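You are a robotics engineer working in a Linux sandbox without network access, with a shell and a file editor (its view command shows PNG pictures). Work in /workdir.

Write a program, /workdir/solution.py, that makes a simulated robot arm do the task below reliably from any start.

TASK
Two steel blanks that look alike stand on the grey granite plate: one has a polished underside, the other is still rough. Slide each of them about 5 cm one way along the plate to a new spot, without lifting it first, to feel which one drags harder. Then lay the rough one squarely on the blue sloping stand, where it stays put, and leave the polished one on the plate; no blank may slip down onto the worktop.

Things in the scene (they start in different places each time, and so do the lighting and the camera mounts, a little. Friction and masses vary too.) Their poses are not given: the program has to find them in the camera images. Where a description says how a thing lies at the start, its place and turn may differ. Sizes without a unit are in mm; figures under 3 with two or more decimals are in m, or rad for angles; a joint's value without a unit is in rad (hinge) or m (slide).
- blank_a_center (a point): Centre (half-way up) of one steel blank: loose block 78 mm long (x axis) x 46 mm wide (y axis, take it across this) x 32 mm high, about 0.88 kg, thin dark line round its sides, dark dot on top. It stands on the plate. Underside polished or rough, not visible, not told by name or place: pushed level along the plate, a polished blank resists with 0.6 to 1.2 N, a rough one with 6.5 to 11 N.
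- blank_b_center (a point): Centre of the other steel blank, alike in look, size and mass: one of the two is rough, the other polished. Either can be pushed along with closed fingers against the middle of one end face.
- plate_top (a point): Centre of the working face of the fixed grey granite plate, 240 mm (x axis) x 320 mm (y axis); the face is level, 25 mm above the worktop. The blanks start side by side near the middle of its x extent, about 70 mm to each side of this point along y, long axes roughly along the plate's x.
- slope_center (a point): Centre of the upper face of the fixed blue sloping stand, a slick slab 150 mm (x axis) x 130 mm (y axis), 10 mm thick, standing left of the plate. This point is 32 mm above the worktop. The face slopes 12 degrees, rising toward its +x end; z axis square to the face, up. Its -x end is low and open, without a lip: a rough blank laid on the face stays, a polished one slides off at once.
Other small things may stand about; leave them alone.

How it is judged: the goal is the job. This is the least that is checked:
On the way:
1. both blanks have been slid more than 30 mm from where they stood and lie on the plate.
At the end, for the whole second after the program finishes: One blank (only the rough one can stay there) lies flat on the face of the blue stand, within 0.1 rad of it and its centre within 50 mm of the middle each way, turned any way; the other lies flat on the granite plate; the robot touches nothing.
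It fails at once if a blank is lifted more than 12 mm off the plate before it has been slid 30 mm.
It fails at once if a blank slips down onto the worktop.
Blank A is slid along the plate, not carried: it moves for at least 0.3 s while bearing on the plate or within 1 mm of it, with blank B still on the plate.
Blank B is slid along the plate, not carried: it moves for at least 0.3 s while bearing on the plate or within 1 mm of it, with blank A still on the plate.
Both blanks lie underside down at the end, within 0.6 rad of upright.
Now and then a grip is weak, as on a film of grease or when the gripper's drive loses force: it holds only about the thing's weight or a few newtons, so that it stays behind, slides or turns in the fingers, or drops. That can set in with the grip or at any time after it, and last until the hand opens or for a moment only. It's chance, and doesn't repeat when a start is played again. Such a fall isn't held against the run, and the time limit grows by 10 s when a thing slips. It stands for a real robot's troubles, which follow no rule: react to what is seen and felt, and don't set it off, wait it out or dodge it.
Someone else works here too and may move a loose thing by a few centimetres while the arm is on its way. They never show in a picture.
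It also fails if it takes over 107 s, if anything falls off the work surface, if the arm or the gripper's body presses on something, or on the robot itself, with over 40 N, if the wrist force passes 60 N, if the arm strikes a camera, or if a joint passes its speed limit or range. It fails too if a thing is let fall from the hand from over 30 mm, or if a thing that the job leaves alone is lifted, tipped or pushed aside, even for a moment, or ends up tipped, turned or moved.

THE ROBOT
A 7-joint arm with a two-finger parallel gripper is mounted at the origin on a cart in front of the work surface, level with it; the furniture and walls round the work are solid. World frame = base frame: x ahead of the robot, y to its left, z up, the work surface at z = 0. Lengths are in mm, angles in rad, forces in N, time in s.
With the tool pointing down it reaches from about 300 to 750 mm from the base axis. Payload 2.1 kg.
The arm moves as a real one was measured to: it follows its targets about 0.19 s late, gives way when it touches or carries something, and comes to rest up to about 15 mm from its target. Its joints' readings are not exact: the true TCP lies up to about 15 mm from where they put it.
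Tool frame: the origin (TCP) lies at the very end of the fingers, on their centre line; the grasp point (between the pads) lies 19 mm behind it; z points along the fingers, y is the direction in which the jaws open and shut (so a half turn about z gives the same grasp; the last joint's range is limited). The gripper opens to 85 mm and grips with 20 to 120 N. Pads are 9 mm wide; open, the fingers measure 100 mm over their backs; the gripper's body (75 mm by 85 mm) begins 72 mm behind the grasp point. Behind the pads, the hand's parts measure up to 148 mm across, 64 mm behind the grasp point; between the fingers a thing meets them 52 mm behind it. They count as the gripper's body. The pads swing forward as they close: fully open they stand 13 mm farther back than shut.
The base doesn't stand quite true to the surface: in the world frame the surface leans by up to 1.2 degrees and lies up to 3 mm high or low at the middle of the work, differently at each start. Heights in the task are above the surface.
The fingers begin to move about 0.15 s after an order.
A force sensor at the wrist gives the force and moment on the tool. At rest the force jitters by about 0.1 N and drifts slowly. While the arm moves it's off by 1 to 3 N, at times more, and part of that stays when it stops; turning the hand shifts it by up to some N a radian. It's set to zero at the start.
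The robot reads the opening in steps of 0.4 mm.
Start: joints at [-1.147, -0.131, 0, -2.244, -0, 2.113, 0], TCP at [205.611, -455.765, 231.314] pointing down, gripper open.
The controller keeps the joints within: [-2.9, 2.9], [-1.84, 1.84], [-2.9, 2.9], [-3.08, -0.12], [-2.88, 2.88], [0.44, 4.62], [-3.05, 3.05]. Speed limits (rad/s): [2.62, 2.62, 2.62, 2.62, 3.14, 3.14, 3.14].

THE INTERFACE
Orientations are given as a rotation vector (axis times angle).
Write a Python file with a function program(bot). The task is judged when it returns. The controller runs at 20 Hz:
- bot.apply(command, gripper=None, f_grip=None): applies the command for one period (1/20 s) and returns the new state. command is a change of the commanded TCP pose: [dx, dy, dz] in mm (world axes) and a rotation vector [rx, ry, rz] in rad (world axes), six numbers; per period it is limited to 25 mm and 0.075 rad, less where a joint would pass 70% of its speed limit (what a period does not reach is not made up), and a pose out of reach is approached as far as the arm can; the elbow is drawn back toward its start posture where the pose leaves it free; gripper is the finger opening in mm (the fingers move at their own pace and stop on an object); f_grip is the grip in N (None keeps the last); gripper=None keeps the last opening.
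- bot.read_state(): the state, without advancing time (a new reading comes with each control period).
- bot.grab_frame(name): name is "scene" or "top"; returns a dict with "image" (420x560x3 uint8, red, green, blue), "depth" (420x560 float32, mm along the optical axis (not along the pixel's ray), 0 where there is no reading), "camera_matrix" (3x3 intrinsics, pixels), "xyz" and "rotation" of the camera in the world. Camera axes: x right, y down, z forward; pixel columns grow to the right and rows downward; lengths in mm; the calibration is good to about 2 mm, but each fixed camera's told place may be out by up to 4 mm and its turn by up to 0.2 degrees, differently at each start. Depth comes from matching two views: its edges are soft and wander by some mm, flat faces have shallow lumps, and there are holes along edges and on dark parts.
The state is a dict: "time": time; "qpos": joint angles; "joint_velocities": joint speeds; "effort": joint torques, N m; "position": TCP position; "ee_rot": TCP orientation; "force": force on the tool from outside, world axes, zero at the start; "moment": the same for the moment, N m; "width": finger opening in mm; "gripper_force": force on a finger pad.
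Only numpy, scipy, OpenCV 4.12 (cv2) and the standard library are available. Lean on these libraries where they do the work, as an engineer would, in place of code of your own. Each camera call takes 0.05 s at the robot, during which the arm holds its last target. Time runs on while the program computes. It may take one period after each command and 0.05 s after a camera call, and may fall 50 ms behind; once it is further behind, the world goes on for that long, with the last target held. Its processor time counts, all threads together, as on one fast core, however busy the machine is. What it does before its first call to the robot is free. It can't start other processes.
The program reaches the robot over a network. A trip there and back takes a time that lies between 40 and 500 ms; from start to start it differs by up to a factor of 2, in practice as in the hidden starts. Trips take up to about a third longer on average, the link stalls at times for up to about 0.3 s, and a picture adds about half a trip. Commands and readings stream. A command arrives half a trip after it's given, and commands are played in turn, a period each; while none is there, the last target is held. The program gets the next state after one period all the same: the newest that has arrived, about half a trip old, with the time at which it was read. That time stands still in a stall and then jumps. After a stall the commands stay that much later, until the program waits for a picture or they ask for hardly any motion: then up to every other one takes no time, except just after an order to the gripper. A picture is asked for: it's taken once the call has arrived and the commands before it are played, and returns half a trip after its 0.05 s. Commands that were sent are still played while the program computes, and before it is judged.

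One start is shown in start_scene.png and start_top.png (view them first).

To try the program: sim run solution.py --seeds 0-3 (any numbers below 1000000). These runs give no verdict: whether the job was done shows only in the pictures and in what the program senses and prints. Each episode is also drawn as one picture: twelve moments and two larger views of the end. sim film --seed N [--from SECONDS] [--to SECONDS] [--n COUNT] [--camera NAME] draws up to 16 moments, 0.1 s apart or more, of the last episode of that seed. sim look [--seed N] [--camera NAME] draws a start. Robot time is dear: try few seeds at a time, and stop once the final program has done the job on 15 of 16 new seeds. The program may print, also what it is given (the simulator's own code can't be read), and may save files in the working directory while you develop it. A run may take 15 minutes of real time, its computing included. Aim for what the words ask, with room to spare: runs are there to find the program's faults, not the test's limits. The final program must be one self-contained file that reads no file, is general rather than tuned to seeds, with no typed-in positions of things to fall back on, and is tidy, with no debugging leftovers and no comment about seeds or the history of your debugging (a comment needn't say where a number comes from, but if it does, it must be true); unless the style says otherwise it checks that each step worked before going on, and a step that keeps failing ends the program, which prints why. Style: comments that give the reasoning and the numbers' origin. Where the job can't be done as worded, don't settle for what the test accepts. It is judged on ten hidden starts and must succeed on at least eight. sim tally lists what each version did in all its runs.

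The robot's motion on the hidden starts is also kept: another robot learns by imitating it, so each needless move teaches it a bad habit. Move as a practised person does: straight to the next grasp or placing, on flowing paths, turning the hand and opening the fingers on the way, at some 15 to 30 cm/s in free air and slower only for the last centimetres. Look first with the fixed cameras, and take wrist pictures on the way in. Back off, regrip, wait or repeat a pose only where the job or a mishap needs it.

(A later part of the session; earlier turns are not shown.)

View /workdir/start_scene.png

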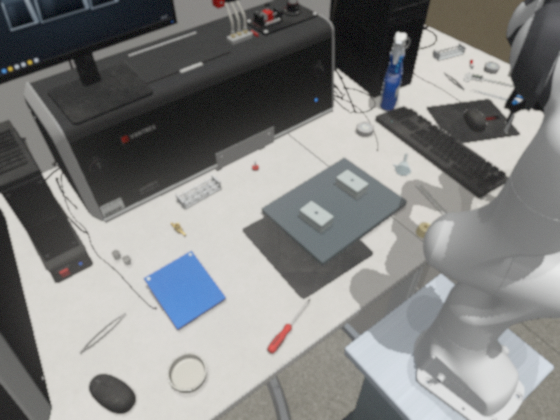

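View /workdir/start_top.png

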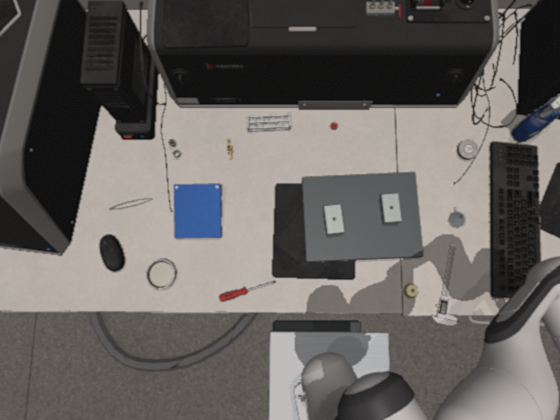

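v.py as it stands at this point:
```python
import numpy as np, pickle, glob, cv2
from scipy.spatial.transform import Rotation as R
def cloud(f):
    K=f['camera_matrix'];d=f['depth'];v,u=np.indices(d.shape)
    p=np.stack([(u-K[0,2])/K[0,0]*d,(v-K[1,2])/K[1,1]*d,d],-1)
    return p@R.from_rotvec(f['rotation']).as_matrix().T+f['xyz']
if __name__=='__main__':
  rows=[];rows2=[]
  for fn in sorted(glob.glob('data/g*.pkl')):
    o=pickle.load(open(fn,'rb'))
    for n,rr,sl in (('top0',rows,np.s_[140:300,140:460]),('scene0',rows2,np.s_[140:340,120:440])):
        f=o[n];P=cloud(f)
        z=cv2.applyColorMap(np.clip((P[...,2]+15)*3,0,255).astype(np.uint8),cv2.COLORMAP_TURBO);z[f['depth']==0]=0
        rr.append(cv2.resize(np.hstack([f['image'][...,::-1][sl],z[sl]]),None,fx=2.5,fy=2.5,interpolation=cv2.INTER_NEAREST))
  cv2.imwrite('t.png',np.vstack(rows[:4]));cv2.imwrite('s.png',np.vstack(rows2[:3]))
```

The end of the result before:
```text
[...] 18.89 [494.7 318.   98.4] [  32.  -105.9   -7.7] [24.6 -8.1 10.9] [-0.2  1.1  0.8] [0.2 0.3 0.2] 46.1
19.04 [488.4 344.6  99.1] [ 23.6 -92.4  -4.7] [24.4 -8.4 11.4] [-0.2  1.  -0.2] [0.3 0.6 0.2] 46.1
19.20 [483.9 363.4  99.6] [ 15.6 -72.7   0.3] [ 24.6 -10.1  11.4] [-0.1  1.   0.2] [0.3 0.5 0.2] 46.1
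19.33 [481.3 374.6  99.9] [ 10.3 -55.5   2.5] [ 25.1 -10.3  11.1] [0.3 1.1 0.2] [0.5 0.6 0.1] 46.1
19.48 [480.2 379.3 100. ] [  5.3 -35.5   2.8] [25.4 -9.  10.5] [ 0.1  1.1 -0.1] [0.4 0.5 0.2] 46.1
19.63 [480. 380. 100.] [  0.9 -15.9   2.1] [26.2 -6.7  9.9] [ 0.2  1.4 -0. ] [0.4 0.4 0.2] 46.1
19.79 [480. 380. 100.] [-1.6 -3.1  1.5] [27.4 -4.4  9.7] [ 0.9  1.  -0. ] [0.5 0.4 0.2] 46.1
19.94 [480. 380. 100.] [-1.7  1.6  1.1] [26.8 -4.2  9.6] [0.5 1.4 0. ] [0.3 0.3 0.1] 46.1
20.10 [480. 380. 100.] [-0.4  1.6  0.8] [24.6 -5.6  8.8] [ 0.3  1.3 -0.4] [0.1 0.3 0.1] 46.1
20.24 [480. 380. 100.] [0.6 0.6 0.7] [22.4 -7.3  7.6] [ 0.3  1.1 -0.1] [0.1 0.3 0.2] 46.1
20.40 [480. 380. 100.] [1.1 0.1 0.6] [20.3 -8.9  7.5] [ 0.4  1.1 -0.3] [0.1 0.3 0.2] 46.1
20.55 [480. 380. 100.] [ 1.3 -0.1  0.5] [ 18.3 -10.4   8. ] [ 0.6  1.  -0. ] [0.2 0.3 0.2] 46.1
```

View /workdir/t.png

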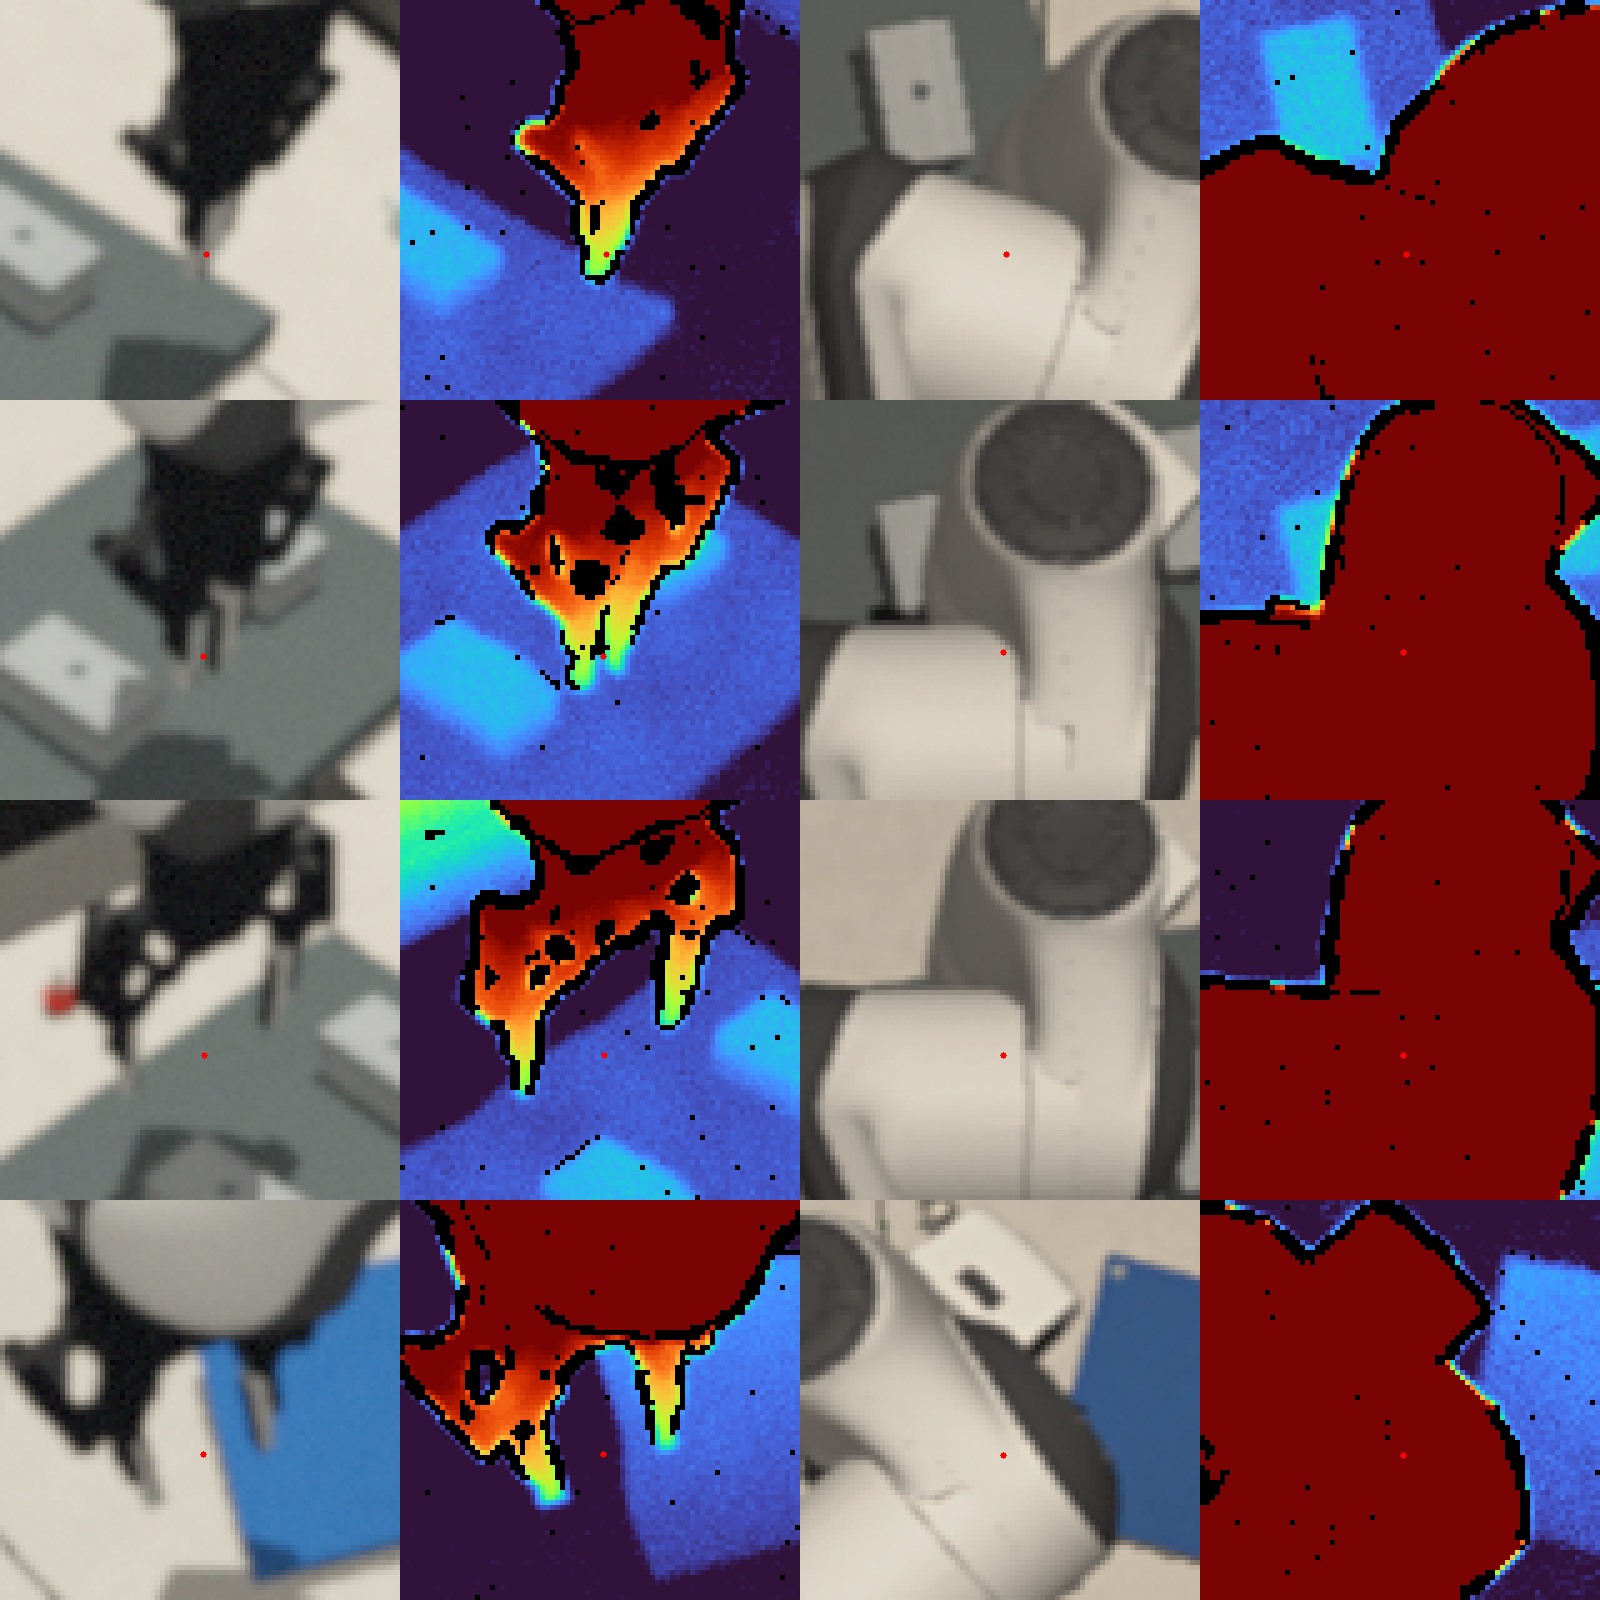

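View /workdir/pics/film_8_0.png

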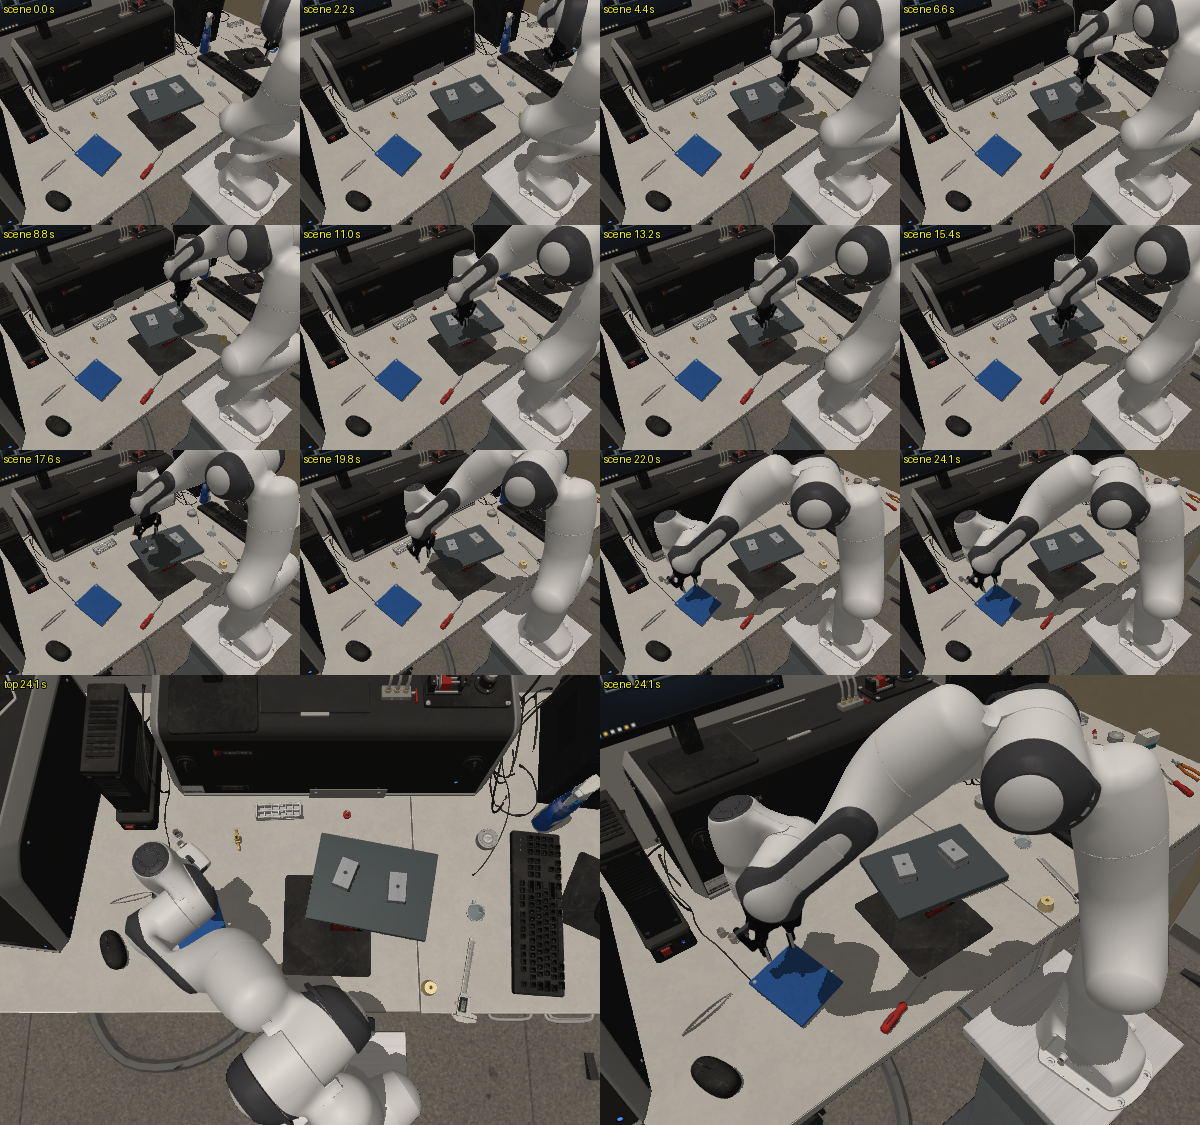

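```bash
cd /workdir; cat > p2.py <<'E'
import numpy as np, pickle, glob, cv2
from v import cloud,R
np.set_printoptions(precision=1,suppress=True,linewidth=200)
rows=[]
for fn in ('e6','e7'):
  log,fr=pickle.load(open('data/%s.pkl'%fn,'rb'))
  r1=[];r2=[]
  for sc,tp,s,i in fr[1:]:
    P=cloud(sc)[sc['depth']>0];T=(P-s['position'])@R.from_rotvec(s['ee_rot']).as_matrix()
    m=(abs(T[:,0])<60)&(abs(T[:,1])<80)&(T[:,2]>-110)&(T[:,2]<20);T=T[m]
    for ax,rr in ((0,r1),(1,r2)):
        im=np.full((400,320,3),255,np.uint8)
        for g in range(-120,121,10):
            cv2.line(im,(160+g*3,0),(160+g*3,400),(150,)*3 if g==0 else (230,)*3);cv2.line(im,(0,330+g*3),(320,330+g*3),(150,)*3 if g==0 else (230,)*3)
        for t in T: cv2.circle(im,(int(160+t[ax]*3),int(330+t[2]*3)),1,(0,0,200) if t[1]>0 else (200,0,0),-1)
        rr.append(im)
  rows+=[np.hstack(r1),np.hstack(r2)]
cv2.imwrite('t.png',np.vstack(rows))
E
python3 p2.py
```

View /workdir/t.png

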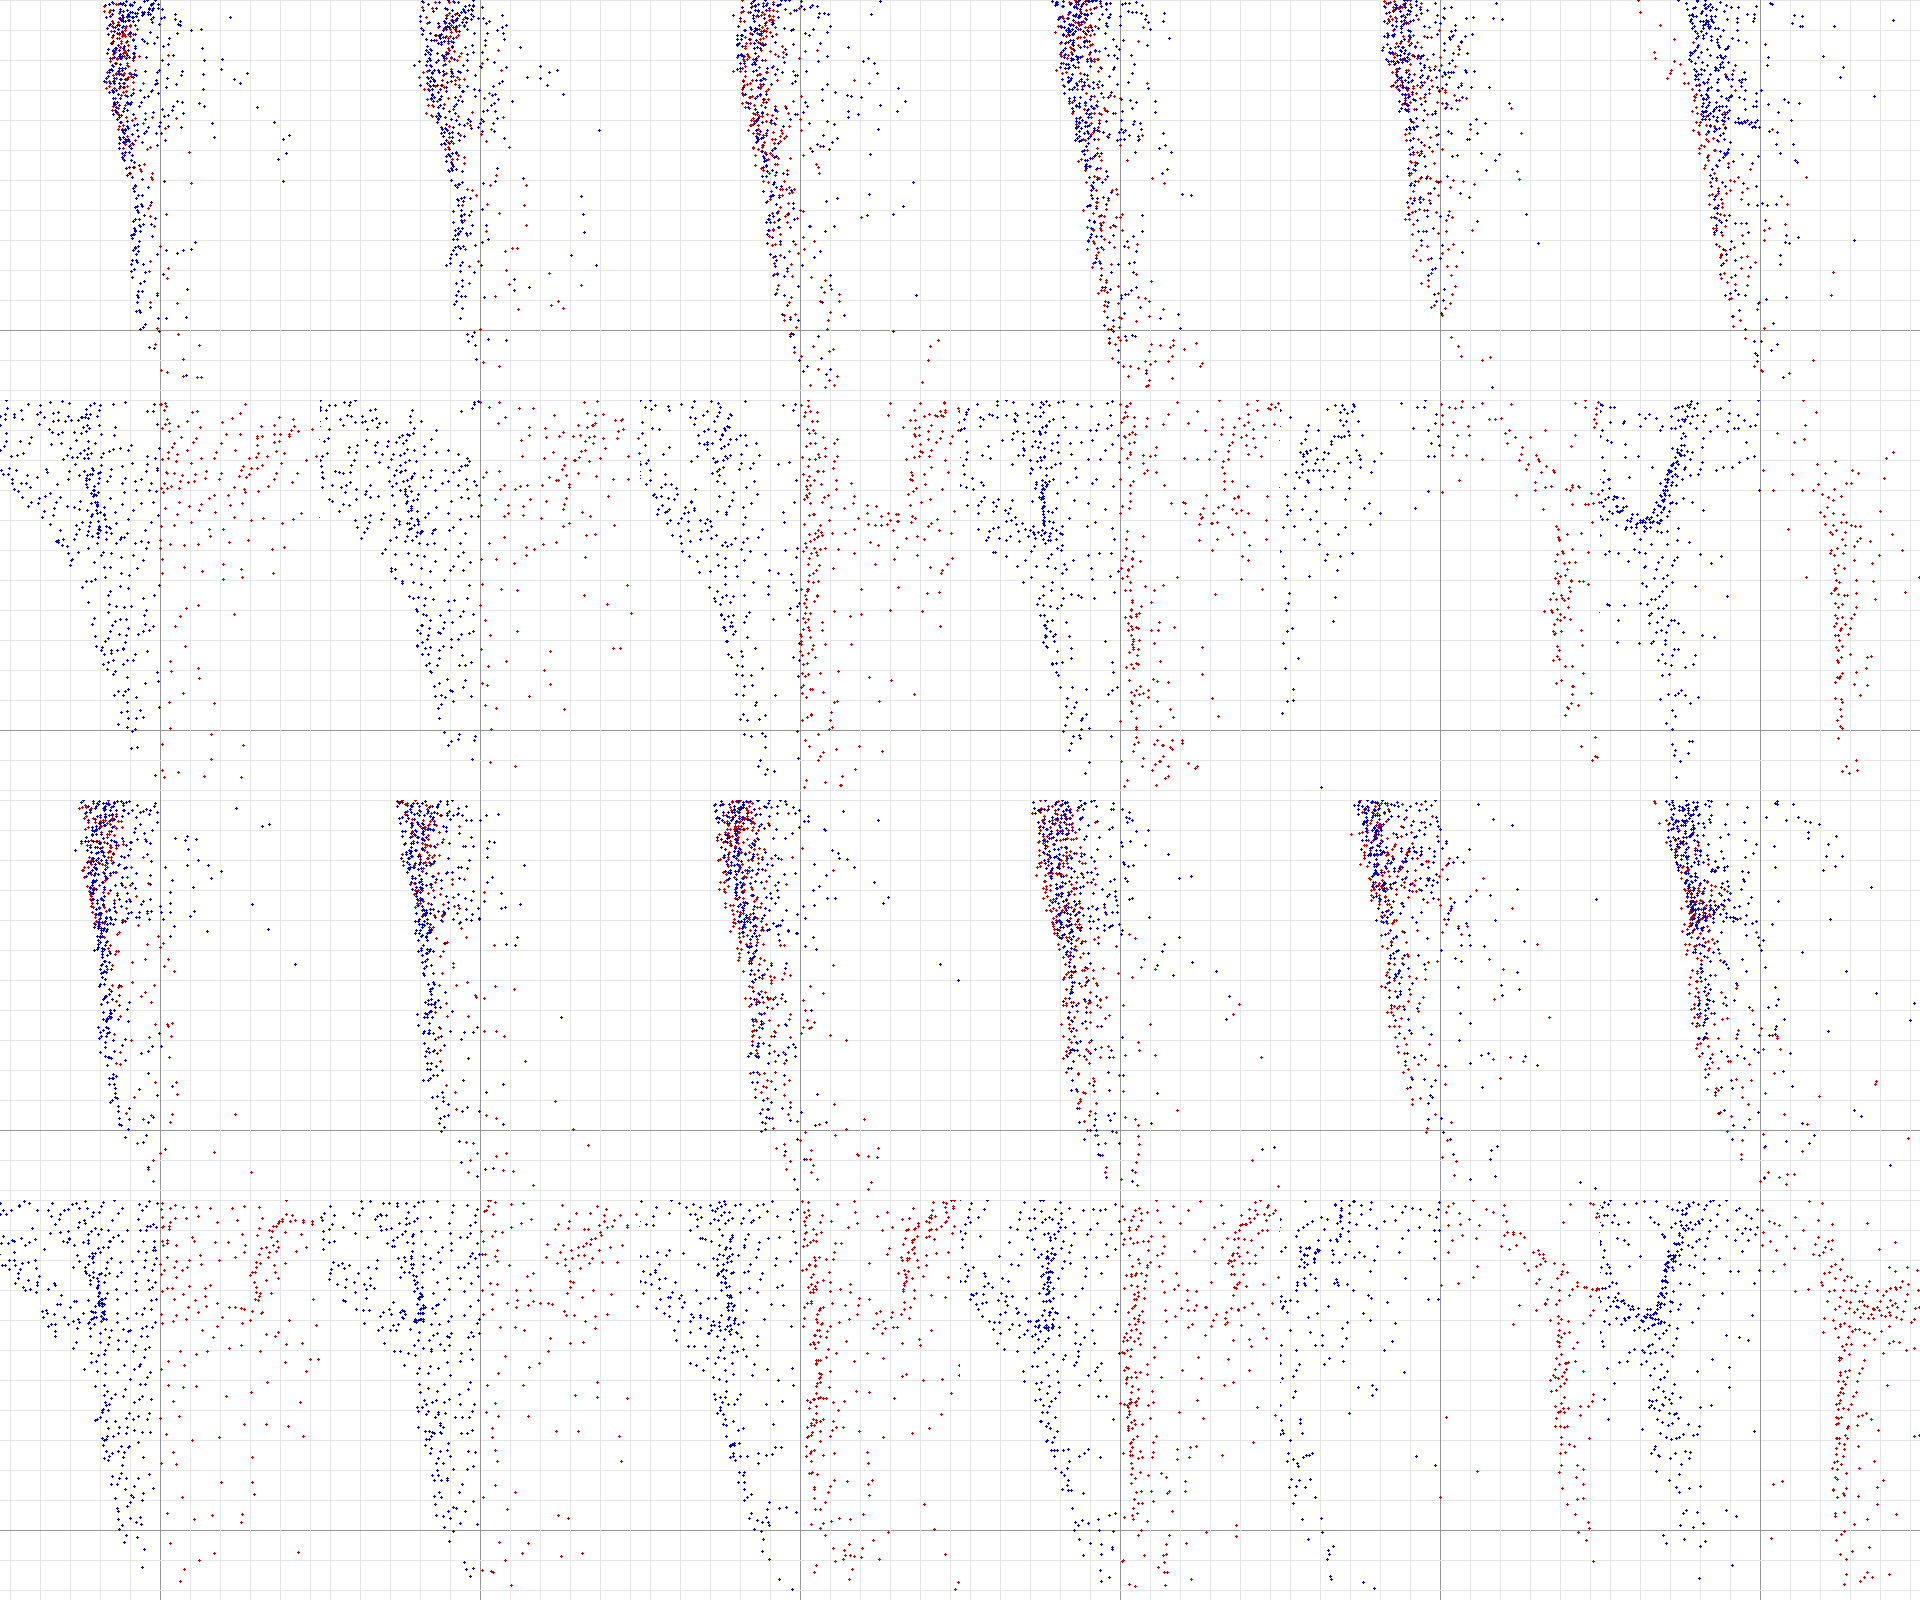

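```bash
cd /workdir; cat > part1.py <<'E'
"""Slide two steel blanks to feel which is rough, and lay that one on the blue stand.

Everything is measured with the "scene" camera, the fingers included: it looks in under the
hand (the arm hides the work from the top camera), and its mounting error cancels when hand
and blank are seen in the same picture. Units are mm, rad, N and s.
"""
from dataclasses import dataclass

import cv2
import numpy as np
from scipy.ndimage import convolve1d
from scipy.optimize import least_squares
from scipy.spatial.transform import Rotation
from scipy.special import expit

# Sizes from the task description.
BLANK = np.array([78.0, 46.0, 32.0])
PLATE = np.array([240.0, 320.0])
PLATE_HEIGHT = 25.0
STAND = np.array([150.0, 130.0])
STAND_SLOPE = np.radians(12)
PERIOD = 0.05
UP = np.array([0.0, 0.0, 1.0])


class Failure(Exception):
    """A step cannot be done; the message says why."""


def unit(v):
    return v / np.linalg.norm(v)


# ---------------------------------------------------------------- seeing

@dataclass
class Face:
    """A flat face: its centre and its axes (columns x, y, and z pointing up out of it)."""
    centre: np.ndarray
    axes: np.ndarray

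    @classmethod
    def of(cls, centre, normal, along):
        y = unit(np.cross(normal, along))
        return cls(centre, np.column_stack([np.cross(y, normal), y, normal]))

    @property
    def x(self):
        return self.axes[:, 0]

    @property
    def normal(self):
        return self.axes[:, 2]

    def local(self, points):
        return (points - self.centre) @ self.axes

    def at(self, x, y, z):
        return self.centre + self.axes @ [x, y, z]

    def covers(self, points, size, margin=0.0):
        return (np.abs(self.local(points)[..., :2]) < size[:2] / 2 + margin).all(-1)

    def tilt(self, other):
        return np.arccos(min(1.0, self.normal @ other.normal))


class View:
    """One picture, with the world point seen at every pixel."""

    def __init__(self, frame):
        depth, k = frame["depth"], frame["camera_matrix"]
        rows, cols = np.indices(depth.shape, dtype=np.float32)
        rays = np.dstack([(cols - k[0, 2]) / k[0, 0], (rows - k[1, 2]) / k[1, 1], np.ones_like(depth)])
        self.eye = np.asarray(frame["xyz"], float)
        self.rays = rays @ Rotation.from_rotvec(frame["rotation"]).as_matrix().T
        self.points = self.eye + self.rays * depth[..., None]
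        self.depth, self.image, self.valid = depth, frame["image"], depth > 0
        # The work lies where the downward tool reaches (300 to 750 mm), give or take a plate's corner.
        reach = np.hypot(self.points[..., 0], self.points[..., 1])
        self.in_reach = self.valid & (reach > 270) & (reach < 800) & (self.points[..., 0] > 150)

    def on_plane(self, mask, face):
        """Where the masked pixels' rays meet a face's plane: free of the depth's noise."""
        rays = self.rays[mask]
        return self.eye + rays * ((face.centre - self.eye) @ face.normal / (rays @ face.normal))[:, None]


def fit_plane(points, tolerances, guess=None):
    """Plane through the points, dropping those beyond each of the shrinking tolerances in turn."""
    face = guess
    for tolerance in tolerances:
        near = points if face is None else points[np.abs(face.local(points)[:, 2]) < tolerance]
        if len(near) < 20:
            return None
        centre = near.mean(0)
        slope = np.linalg.lstsq(near[:, :2] - centre[:2], near[:, 2] - centre[2], rcond=None)[0]
        face = Face.of(centre, unit(np.r_[-slope, 1.0]), [1.0, 0.0, 0.0])
    return face


def patches(mask, least):
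    """Masks of the connected patches with at least that many pixels, largest first."""
    mask = cv2.morphologyEx(mask.astype(np.uint8), cv2.MORPH_CLOSE, np.ones((3, 3), np.uint8))
    mask = cv2.morphologyEx(mask, cv2.MORPH_OPEN, np.ones((3, 3), np.uint8))
    _, labels, stats, _ = cv2.connectedComponentsWithStats(mask, connectivity=4)
    areas = stats[1:, cv2.CC_STAT_AREA]
    return [labels == i + 1 for i in np.argsort(-areas) if areas[i] >= least]


def outline(view, mask, plane):
    """Smallest rectangle round a patch in its plane, x along the longer side, and its size."""
    flat = plane.local(view.on_plane(mask, plane))[:, :2]
    (x, y), size, degrees = cv2.minAreaRect(flat.astype(np.float32))
    angle = np.radians(degrees + (90 if size[0] < size[1] else 0))
    face = Face.of(plane.at(x, y, 0), plane.normal, plane.axes @ [np.cos(angle), np.sin(angle), 0])
    return face, np.sort(size)[::-1]


def pointing_away(face):
    """The same face, turned half round if need be so that its x points away from the robot."""
    return Face.of(face.centre, face.normal, face.x * np.copysign(1, face.x[:2] @ face.centre[:2]))


class Bench:
    """The fixed things: worktop, plate and stand."""

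    def __init__(self, view):
        # Lean and offset of the worktop plus the camera's error stay within about 20 mm of z = 0.
        level = Face(np.zeros(3), np.eye(3))
        self.worktop = fit_plane(view.points[view.in_reach][::5], (18, 10, 7, 5, 5), level)
        if self.worktop is None:
            raise Failure("the worktop is not in view")
        height = self.worktop.local(view.points)[..., 2]
        self.plate = self._find_plate(view, height)
        self.stand = self._find_stand(view, height)

    def _find_plate(self, view, height):
        for patch in patches(view.in_reach & (np.abs(height - PLATE_HEIGHT) < 7), 2000):
            plane = fit_plane(view.points[patch & view.valid], (np.inf, 5))
            face, size = outline(view, patch, plane)
            if np.abs(size - PLATE[::-1]).max() < 35:
                return pointing_away(Face.of(face.centre, face.normal, face.axes[:, 1]))
        raise Failure("the granite plate is not in view")

    def _find_stand(self, view, height):
        hue, saturation, _ = cv2.split(cv2.cvtColor(view.image, cv2.COLOR_RGB2HSV))
        blue = (hue > 95) & (hue < 125) & (saturation > 80)
        # The face's ends are 16 and 48 mm high: 32 -/+ 75 sin(12 degrees).
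        for patch in patches(view.in_reach & blue & (height > 8) & (height < 60), 1000):
            plane = fit_plane(view.points[patch & view.valid], (np.inf, 6, 4))
            face, size = outline(view, patch, plane)
            if np.abs(size - STAND).max() < 25 and abs(face.tilt(self.worktop) - STAND_SLOPE) < 0.07:
                return Face.of(face.centre, face.normal, face.x * np.sign(face.x @ self.worktop.normal))
        raise Failure("the blue stand is not in view")

    def clearance(self, points):
        """Height of points over whichever of worktop, plate and stand lies under them."""
        height = self.worktop.local(points)[..., 2]
        for face, size in ((self.plate, PLATE), (self.stand, STAND)):
            height = np.where(face.covers(points, size, 6), face.local(points)[..., 2], height)
        return height

    def support(self, top):
        """The face on which a blank with this top face lies flat, or None."""
        under = self.worktop
        for face, size in ((self.plate, PLATE), (self.stand, STAND)):
            if face.covers(top.centre, size):
                under = face
        flat = abs(under.local(top.centre)[2] - BLANK[2]) < 6 and top.tilt(under) < 0.13
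        return under if flat else None


def fit_blank(view, bench, patch):
    """The top face of the blank that a raised patch shows, or None if it is something else."""
    # The blank's sides are in the patch too, so start from its higher half.
    points = view.points[patch & view.valid]
    plane = fit_plane(points[points[:, 2] > np.median(points[:, 2])], (np.inf,))
    plane = plane and fit_plane(points, (5, 4, 3, 3), plane)
    if plane is None:
        return None
    under = bench.support(plane)
    if under is not None:   # a large face's normal is better known than the blank's own
        plane = Face.of(plane.centre, under.normal, plane.x)

    # A pixel whose ray ends in the plane lies inside the rectangle, one whose ray passes through
    # lies outside, and one that ends above (the hand) tells nothing. So a part may be hidden.
    around = cv2.dilate(patch.astype(np.uint8), np.ones((11, 11), np.uint8)).astype(bool) & view.valid
    rise = plane.local(view.points[around])[:, 2]
    around[around] = rise < 8
    inside = expit((rise[rise < 8] + 6) / 1.5)
    flat = plane.local(view.on_plane(around, plane))[:, :2]
    if inside.sum() < 150:   # a whole top face covers about 450 pixels
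        return None

    def misfit(pose):
        c, s = np.cos(pose[2]), np.sin(pose[2])
        edge = BLANK[:2] / 2 - np.abs((flat - pose[:2]) @ [[c, -s], [s, c]])
        return expit(edge / 2).prod(1) - inside

    middle = np.average(flat, axis=0, weights=inside)
    start = min((np.r_[middle, a] for a in np.arange(8) * np.pi / 8), key=lambda p: np.sum(misfit(p) ** 2))
    fit = least_squares(misfit, start, x_scale=[1, 1, 0.03], max_nfev=20)
    if 2 * fit.cost > 0.2 * inside.sum():
        return None
    x, y, angle = fit.x
    return pointing_away(Face.of(plane.at(x, y, 0), plane.normal, plane.axes @ [np.cos(angle), np.sin(angle), 0]))


def find_blanks(view, bench):
    """Top faces of all blanks in view."""
    height = np.full(view.depth.shape, np.nan)
    height[view.in_reach] = bench.clearance(view.points[view.in_reach])
    # Whatever rises higher than a leaning blank can is the hand or furniture; its soft rim goes too.
    tall = cv2.dilate((height > 62).astype(np.uint8), np.ones((5, 5), np.uint8)).astype(bool)
    tops = (fit_blank(view, bench, patch) for patch in patches((height > 18) & ~tall, 200))
    return [top for top in tops if top is not None]
E
cat > p3.py <<'E'
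import pickle,glob,time
from part1 import *
np.set_printoptions(precision=1,suppress=True,linewidth=200)
def d(f): return '%s %.1f'%(f.centre,np.degrees(np.arctan2(f.x[1],f.x[0])))
for fn in sorted(glob.glob('data/g*.pkl')):
    o=pickle.load(open(fn,'rb'))
    for n in ('top0','scene0','scene1'):
        t=time.process_time();v=View(o[n]);t1=time.process_time();b=Bench(v);t2=time.process_time();bl=find_blanks(v,b);t3=time.process_time()
        print(n,'%.3f %.3f %.3f'%(t1-t,t2-t1,t3-t2),d(b.plate),d(b.stand),'%.1f'%np.degrees(b.stand.tilt(b.worktop)),[(str(b.plate.local(x.centre)),d(x)[-6:]) for x in sorted(bl,key=lambda x:x.centre[1])])
for fn in ('e6','e7'):
  log,fr=pickle.load(open('data/%s.pkl'%fn,'rb'));b=Bench(View(fr[0][0]))
  for sc,tp,s,i in fr: print([d(x) for x in sorted(find_blanks(View(sc),b),key=lambda x:x.centre[1])])
E
OMP_NUM_THREADS=1 OPENBLAS_NUM_THREADS=1 python3 p3.py
```

```text
top0 0.025 0.027 0.083 [527.8 -36.2  22.6] 9.9 [516.3 294.9  29.1] -16.7 12.4 [('[  1.  -78.5  32.9]', '4] 5.7'), ('[-8.3 67.  33.2]', '] 10.5'), ('[-63.2 655.6  11.5]', '] 24.2')]
scene0 0.012 0.022 0.081 [530.7 -36.1  21. ] 10.2 [520.  293.3  27.2] -16.7 12.4 [('[  2.3 -79.   30.9]', '4] 7.5'), ('[-7.2 68.5 30.5]', '] 10.4'), ('[-63.6 655.6   7.9]', '] 24.4')]
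scene1 0.009 0.020 0.078 [531.  -35.9  21.2] 10.2 [519.9 293.2  27.4] -16.4 12.4 [('[  1.9 -78.7  31.7]', '7] 6.9'), ('[-7.8 68.1 30.5]', '] 12.9'), ('[-62.4 655.6   9.1]', '] 24.5')]
top0 0.012 0.021 0.083 [530.3 -82.1  28.5] -11.3 [436.7 376.4  40.2] 16.5 12.3 [('[ -0.2 -62.6  31. ]', '] -7.6'), ('[11.8 76.6 33.2]', ' -23.3'), ('[-299.2  627.7   10.1]', '] 24.1')]
scene0 0.007 0.023 0.075 [521.5 -78.5  25. ] -10.7 [427.1 378.5  38.3] 16.3 12.4 [('[ -0.7 -61.7  30. ]', '] -5.6'), ('[12.6 76.9 30.1]', ' -21.7'), ('[-296.2  630.7    7.6]', '] 21.2')]
scene1 0.007 0.022 0.077 [522.1 -80.6  24.9] -11.2 [427.1 378.6  38.2] 16.5 12.4 [('[  0.  -59.7  30.8]', '] -7.4'), ('[10.2 79.1 29.6]', ' -20.9'), ('[-302.8  630.4    6.2]', '] 21.3')]
top0 0.010 0.019 0.074 [ 555.1 -116.    20.1] -9.3 [546.9 315.   34.2] 21.2 11.6 [('[ -9.2 -68.2  32.3]', ' -19.2'), ('[ 4.  73.8 30.6]', ' -17.9'), ('[-310.3  667.5    7.9]', '] 14.6')]
scene0 0.007 0.022 0.069 [ 552.1 -110.6   14.9] -8.9 [541.9 320.4  28.2] 21.6 12.1 [('[-11.6 -66.4  32.3]', ' -20.7'), ('[ 2.3 73.8 31.6]', ' -16.7'), ('[-307.3  673.7   10.8]', '] 24.5')]
scene1 0.007 0.020 0.073 [ 551.9 -111.8   14.7] -9.2 [541.8 320.4  28.4] 21.6 12.5 [('[-10.4 -66.1  32.9]', ' -19.7'), ('[ 2.8 74.9 32.3]', ' -17.2'), ('[-311.7  671.9   13.2]', '] 21.8')]
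top0 0.007 0.019 0.081 [ 524.5 -138.4   25.7] 2.0 [518.6 325.7  33.8] -10.0 12.2 [('[  8.3 -76.7  31.8]', '] -6.7'), ('[-15.5  68.6  31.2]', ' ] 1.3'), ('[-144.7  733.2    6.6]', '] 21.1')]
scene0 0.007 0.021 0.077 [ 525.1 -129.8   25.9] 1.6 [517.6 331.8  32.9] -9.8 11.6 [('[ 10.9 -77.5  30.5]', '] -5.4'), ('[-16.9  68.5  31.6]', '1] 3.1'), ('[-152.   731.5   11.7]', '] 19.2')]
scene1 0.011 0.027 0.080 [ 525.4 -130.9   25.8] 2.4 [517.6 332.1  33. ] -10.1 11.7 [('[  8.7 -76.4  30.1]', '] -6.1'), ('[-16.9  70.3  32.4]', '9] 3.0'), ('[-142.2  734.9   12.2]', '] 23.7')]
top0 0.010 0.020 0.076 [549.7 -62.3  19. ] -4.7 [540.8 335.4  31.8] -5.0 11.0 [('[-19.  -59.5  31.6]', '] -8.7'), ('[-18.3  67.4  32.9]', ' -15.5'), ('[-247.4  637.2    9.6]', '] 23.2')]
scene0 0.007 0.019 0.073 [552.1 -57.6  23.1] -4.8 [540.7 339.   35.6] -4.6 12.3 [('[-20.9 -58.2  31.2]', '] -9.9'), ('[-19.2  67.7  31.1]', ' -15.5'), ('[-251.5  637.     8.3]', '] 22.8')]
scene1 0.008 0.023 0.075 [552.8 -57.2  23.2] -5.0 [540.5 339.2  35.8] -4.9 12.2 [('[-19.2 -58.9  31.7]', '] -7.8'), ('[-20.4  67.9  30.8]', ' -16.8'), ('[-254.9  635.7    8.2]', '] 23.4')]
top0 0.009 0.021 0.084 [539.3 -48.3  26.5] -9.8 [506.  397.4  32.4] 21.3 12.4 [('[ 15.9 -68.   32.2]', ' -20.4'), ('[ 4.5 67.7 32.3]', ' -13.0'), ('[-289.4  600.8   10.8]', '] 23.0')]
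scene0 0.009 0.020 0.080 [542.5 -42.7  30.8] -9.0 [503.6 401.7  35.8] 21.5 11.6 [('[ 13.3 -68.2  30.7]', ' -17.0'), ('[ 2.2 69.9 31.6]', ' -10.0'), ('[-292.3  603.3    9.1]', '] 26.0')]
scene1 0.006 0.022 0.077 [541.3 -41.5  30.7] -9.3 [503.5 401.6  36. ] 21.5 12.1 [('[ 13.9 -68.6  32.5]', ' -17.4'), ('[ 2.9 68.2 31.9]', ' -11.2'), ('[-292.9  601.1    9.6]', '] 25.1')]
['[ 548.7 -114.4   52.1] 5.4', '[512.3  30.5  52.1] 11.2', '[352.4 597.7  34.4] 22.5']
['[ 548.9 -113.6   50.6] 8.7', '[511.9  30.6  52.8] 10.5', '[351.9 597.7  34. ] 25.3']
['[ 548.3 -112.3   51.6] 6.4', '[511.6  28.7  52.5] 10.0', '[351.6 597.6  33.9] 23.1']
['[510.6  29.2  51.8] 10.1', '[352.5 598.1  33.5] 23.5']
['[512.3  30.   52.2] 9.7', '[352.9 597.1  33.8] 23.6']
['[ 548.8 -114.    51.5] 9.0', '[511.2  28.8  52.8] 11.8', '[353.1 598.2  33.8] 23.3']
['[ 547.9 -113.6   51.6] 7.7', '[512.8  29.2  51.7] 9.5', '[353.6 598.2  33.9] 25.6']
['[ 510.2 -138.3   55. ] -7.0', '[548.3  -5.7  57. ] -21.0', '[348.  596.4  45.2] 19.3']
['[ 510.1 -139.4   54.9] -5.6', '[547.6  -4.4  56.8] -20.4', '[347.5 596.8  45.4] 22.5']
['[ 510.1 -139.1   54.2] -8.0', '[547.9  -5.2  56.6] -20.0', '[347.4 596.1  45.1] 23.9']
['[ 510.6 -138.6   54.9] -5.5', '[547.5  -7.6  56.7] -21.1', '[347.7 596.3  45. ] 20.3']
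['[546.8  -7.4  57.3] -19.7', '[348.2 596.9  45.1] 20.6']
['[ 510.9 -139.3   53.4] -7.4', '[546.2  -5.1  57.2] -20.2', '[347.9 596.7  44.5] 20.8']
['[ 509.9 -138.9   54. ] -6.8', '[546.7  -5.2  56.8] -19.4', '[348.  596.5  45.2] 23.1']
```

```bash
cd /workdir; python3 - <<'E'
s=open('part1.py').read()
s=s.replace('''        self.depth, self.image, self.valid = depth, frame["image"], depth > 0
''','''        self.depth, self.image, self.valid = depth, frame["image"], depth > 0
        self.grey = cv2.cvtColor(self.image, cv2.COLOR_RGB2GRAY)
''')
s=s.replace('''        self.plate = self._find_plate(view, height)
''','''        self.plate, self.plate_grey = self._find_plate(view, height)
''')
s=s.replace('''                return pointing_away(Face.of(face.centre, face.normal, face.axes[:, 1]))
''','''                face = pointing_away(Face.of(face.centre, face.normal, face.axes[:, 1]))
                return face, np.median(view.grey[patch])
''')
s=s.replace('''    # The blank's sides are in the patch too, so start from its higher half.
''','''    # Steel is lighter than the granite; the margin is for shadows. Dark things of its size are not blanks.
    if np.percentile(view.grey[patch], 75) < 0.75 * bench.plate_grey:
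        return None
    # The blank's sides are in the patch too, so start from its higher half.
''')
s+='''

def locate_fingers(view, bench, state):
    """Where the TCP is seen minus where the joints put it, or None if the fingers are not made out."""
    axes = Rotation.from_rotvec(state["ee_rot"]).as_matrix()
    # Pixels on the fingers' soft rims float between them and the background: leave them out.
    nearest = cv2.erode(np.where(view.valid, view.depth, np.inf).astype(np.float32), np.ones((3, 3), np.uint8))
    points = view.points[view.in_reach & (view.depth - nearest < 8)]
    local = (points - state["position"]) @ axes
    near = (np.abs(local - [0, 0, -25]) < [35, state["width"] / 2 + 35, 50]).all(1)
    local = local[near][bench.clearance(points[near]) > BLANK[2] + 8]
    if len(local) < 60:
        return None
    tip = np.sort(local[:, 2])[-3]
    shank = local[(local[:, 2] < tip - 5) & (local[:, 2] > tip - 45)]
    if len(shank) < 30:
        return None
    middle = np.r_[np.median(shank[:, 0]), np.percentile(shank[:, 1], [15, 85]).mean(), tip]
    # Only the faces turned to the camera are seen; they lie FINGER_SKIN in front of the centre line.
    to_camera = (view.eye - state["position"]) @ axes
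    middle[:2] -= FINGER_SKIN * unit(to_camera[:2])
    return axes @ middle if np.linalg.norm(middle) < 30 else None
FINGER_SKIN=np.array([0,0.])
'''
open('part1.py','w').write(s)
E
cat > p4.py <<'E'
import pickle,glob,time
from part1 import *
np.set_printoptions(precision=1,suppress=True,linewidth=200)
for fn in ('e6','e7'):
  log,fr=pickle.load(open('data/%s.pkl'%fn,'rb'));b=Bench(View(fr[0][0]))
  for sc,tp,s,i in fr[1:]: v=View(sc);print(s['width'],locate_fingers(v,b,s),len(find_blanks(v,b)))
E
python3 p4.py
cat > e2b.py <<'E'
import pickle, os
def program(bot):
    log=[];fr=[]
    s=bot.read_state()
    p=s['position'].copy(); r=Rotation.from_rotvec(s['ee_rot'])
    def down(f,sg=1): return Rotation.from_matrix(f.axes@np.diag([1,-1,-1]))
    def go(p1,r1,T,g=None,hold=0,lin=False,stop=None,tag=''):
        nonlocal p,r
        p0,r0=p.copy(),r;dv=(r1*r0.inv()).as_rotvec();n=int(T*20)
        for i in range(1,n+hold+1):
            u=min(i/n,1)
            if not lin: u=u**3*(10-15*u+6*u*u)
            pn=p0+(np.array(p1)-p0)*u;rn=Rotation.from_rotvec(dv*u)*r0
            s=bot.apply(np.r_[pn-p,(rn*r.inv()).as_rotvec()],gripper=g,f_grip=80);p,r=pn,rn
            log.append((p.copy(),r.as_rotvec(),s,tag))
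            if stop and stop(s): break
    def snap():
        f=bot.grab_frame('scene');fr.append((f,bot.read_state(),len(log)));return View(f)
    v=snap();b=Bench(v);bl=sorted(find_blanks(v,b),key=lambda x:x.centre[1])
    for k,t in enumerate(bl):
        go(t.at(-62,0,38),down(t),2.5 if k==0 else 1.3,14*k,4,tag='hover')
        v=snap();o=locate_fingers(v,b,bot.read_state());print(o)
        go(t.at(-62,0,-20)-o,down(t),1.0,tag='desc')
        f0=bot.read_state()['force'][2]
        go(t.at(-62,0,-50)-o,down(t),3,lin=True,stop=lambda s:s['force'][2]-f0>6,tag='touch')
        go(p,r,.6,tag='touchhold')
        go(t.at(-62,0,-20)-o,down(t),.7,tag='up')
        go(t.at(12,0,-20)-o,down(t),2,lin=True,hold=15,tag='push')
        go(t.at(-5,0,-20)-o,down(t),.5,tag='back')
        go(t.at(-15,0,30)-o,down(t),.8,tag='rise')
    t=bl[1]
    go(t.at(50,0,40)-o,down(t),1,85,4,tag='over')
    v=snap();t=max(find_blanks(v,b),key=lambda x:x.centre[1])
    go(t.at(0,0,-21)-o,down(t),1.2,hold=4,tag='gdesc')
    go(p,r,1.2,0,tag='close');snap()
    go(t.at(0,0,10)-o,down(t),.8,hold=20,tag='lift');snap()
    f0=bot.read_state()['force'][2]
    go(t.at(0,0,-30)-o,down(t),3,lin=True,stop=lambda s:s['force'][2]-f0>8,tag='set')
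    go(p,r,.8,tag='sethold')
    go(p,r,1,85,tag='open')
    go(t.at(0,0,40)-o,down(t),1,tag='away');snap()
    pickle.dump((log,fr),open('data/f%d.pkl'%int(fr[0][0]['xyz'][1]*10),'wb'))
E
cat part1.py e2b.py > e2.py; sim run e2.py --seeds 2-4; ls data
```

```text
0.0 [-7.8 14.9  1.9] 2
0.0 [-7.6 12.8  8.3] 2
14.184 [-8.1  9.6 -1.5] 1
14.184 [-6.4  9.4 -4.4] 1
85.104 [-9.   9.6 15.4] 2
46.098 [-13.4   3.1   2.9] 2
0.0 [-17.4  12.4   3.8] 3
0.0 [-17.   12.7   4.1] 3
14.184 [-14.4   8.1   0.8] 3
14.184 [-15.9   8.7   5. ] 2
85.104 [-15.2   7.8  14.1] 3
46.098 [-19.9   1.7  13.1] 3
seed 2: stopped at 14.31 s: the program stopped with an error, or used up its computing time (14.31 s, 0.09 s of it while the program computed)
  peaks (forces smoothed over 0.04 s; joint_speed as a share of its limit): {'wrist_N': 13.85, 'joint_speed': 0.15}
  printed:
    Traceback (most recent call last):
      File "/workdir/e2.py", line 268, in program
        go(t.at(-62,0,-20)-o,down(t),1.0,tag='desc')
           ~~~~~~~~~~~~~~~^~
    TypeError: unsupported operand type(s) for -: 'float' and 'NoneType'
    [-8.03400535 14.98980387  0.55507275]
    None
seed 3: ran (37.12 s, 0.08 s of it while the program computed)
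  peaks (forces smoothed over 0.04 s; joint_speed as a share of its limit): {'wrist_N': 12.47, 'joint_speed': 0.23}
  printed:
    [-8.07495282 15.56953839 13.11628661]
    [-7.79819809  9.93763868  4.93773441]
seed 4: ran (37.22 s, 0.09 s of it while the program computed)
  peaks (forces smoothed over 0.04 s; joint_speed as a share of its limit): {'wrist_N': 13.92, 'joint_speed': 0.18}
  printed:
    [-13.44502333  15.71111148   5.71455105]
    [-13.58231855  11.47194802  11.69842259]
seed 2 drawn, picture: /workdir/pics/film_11_2.png
seed 3 drawn, picture: /workdir/pics/film_11_3.png
seed 4 drawn, picture: /workdir/pics/film_11_4.png
3 run
e6.pkl
e7.pkl
f5327.pkl
f5526.pkl
g0_882.pkl
g1_880.pkl
g2_885.pkl
g3_883.pkl
g4_921.pkl
g5_918.pkl
```

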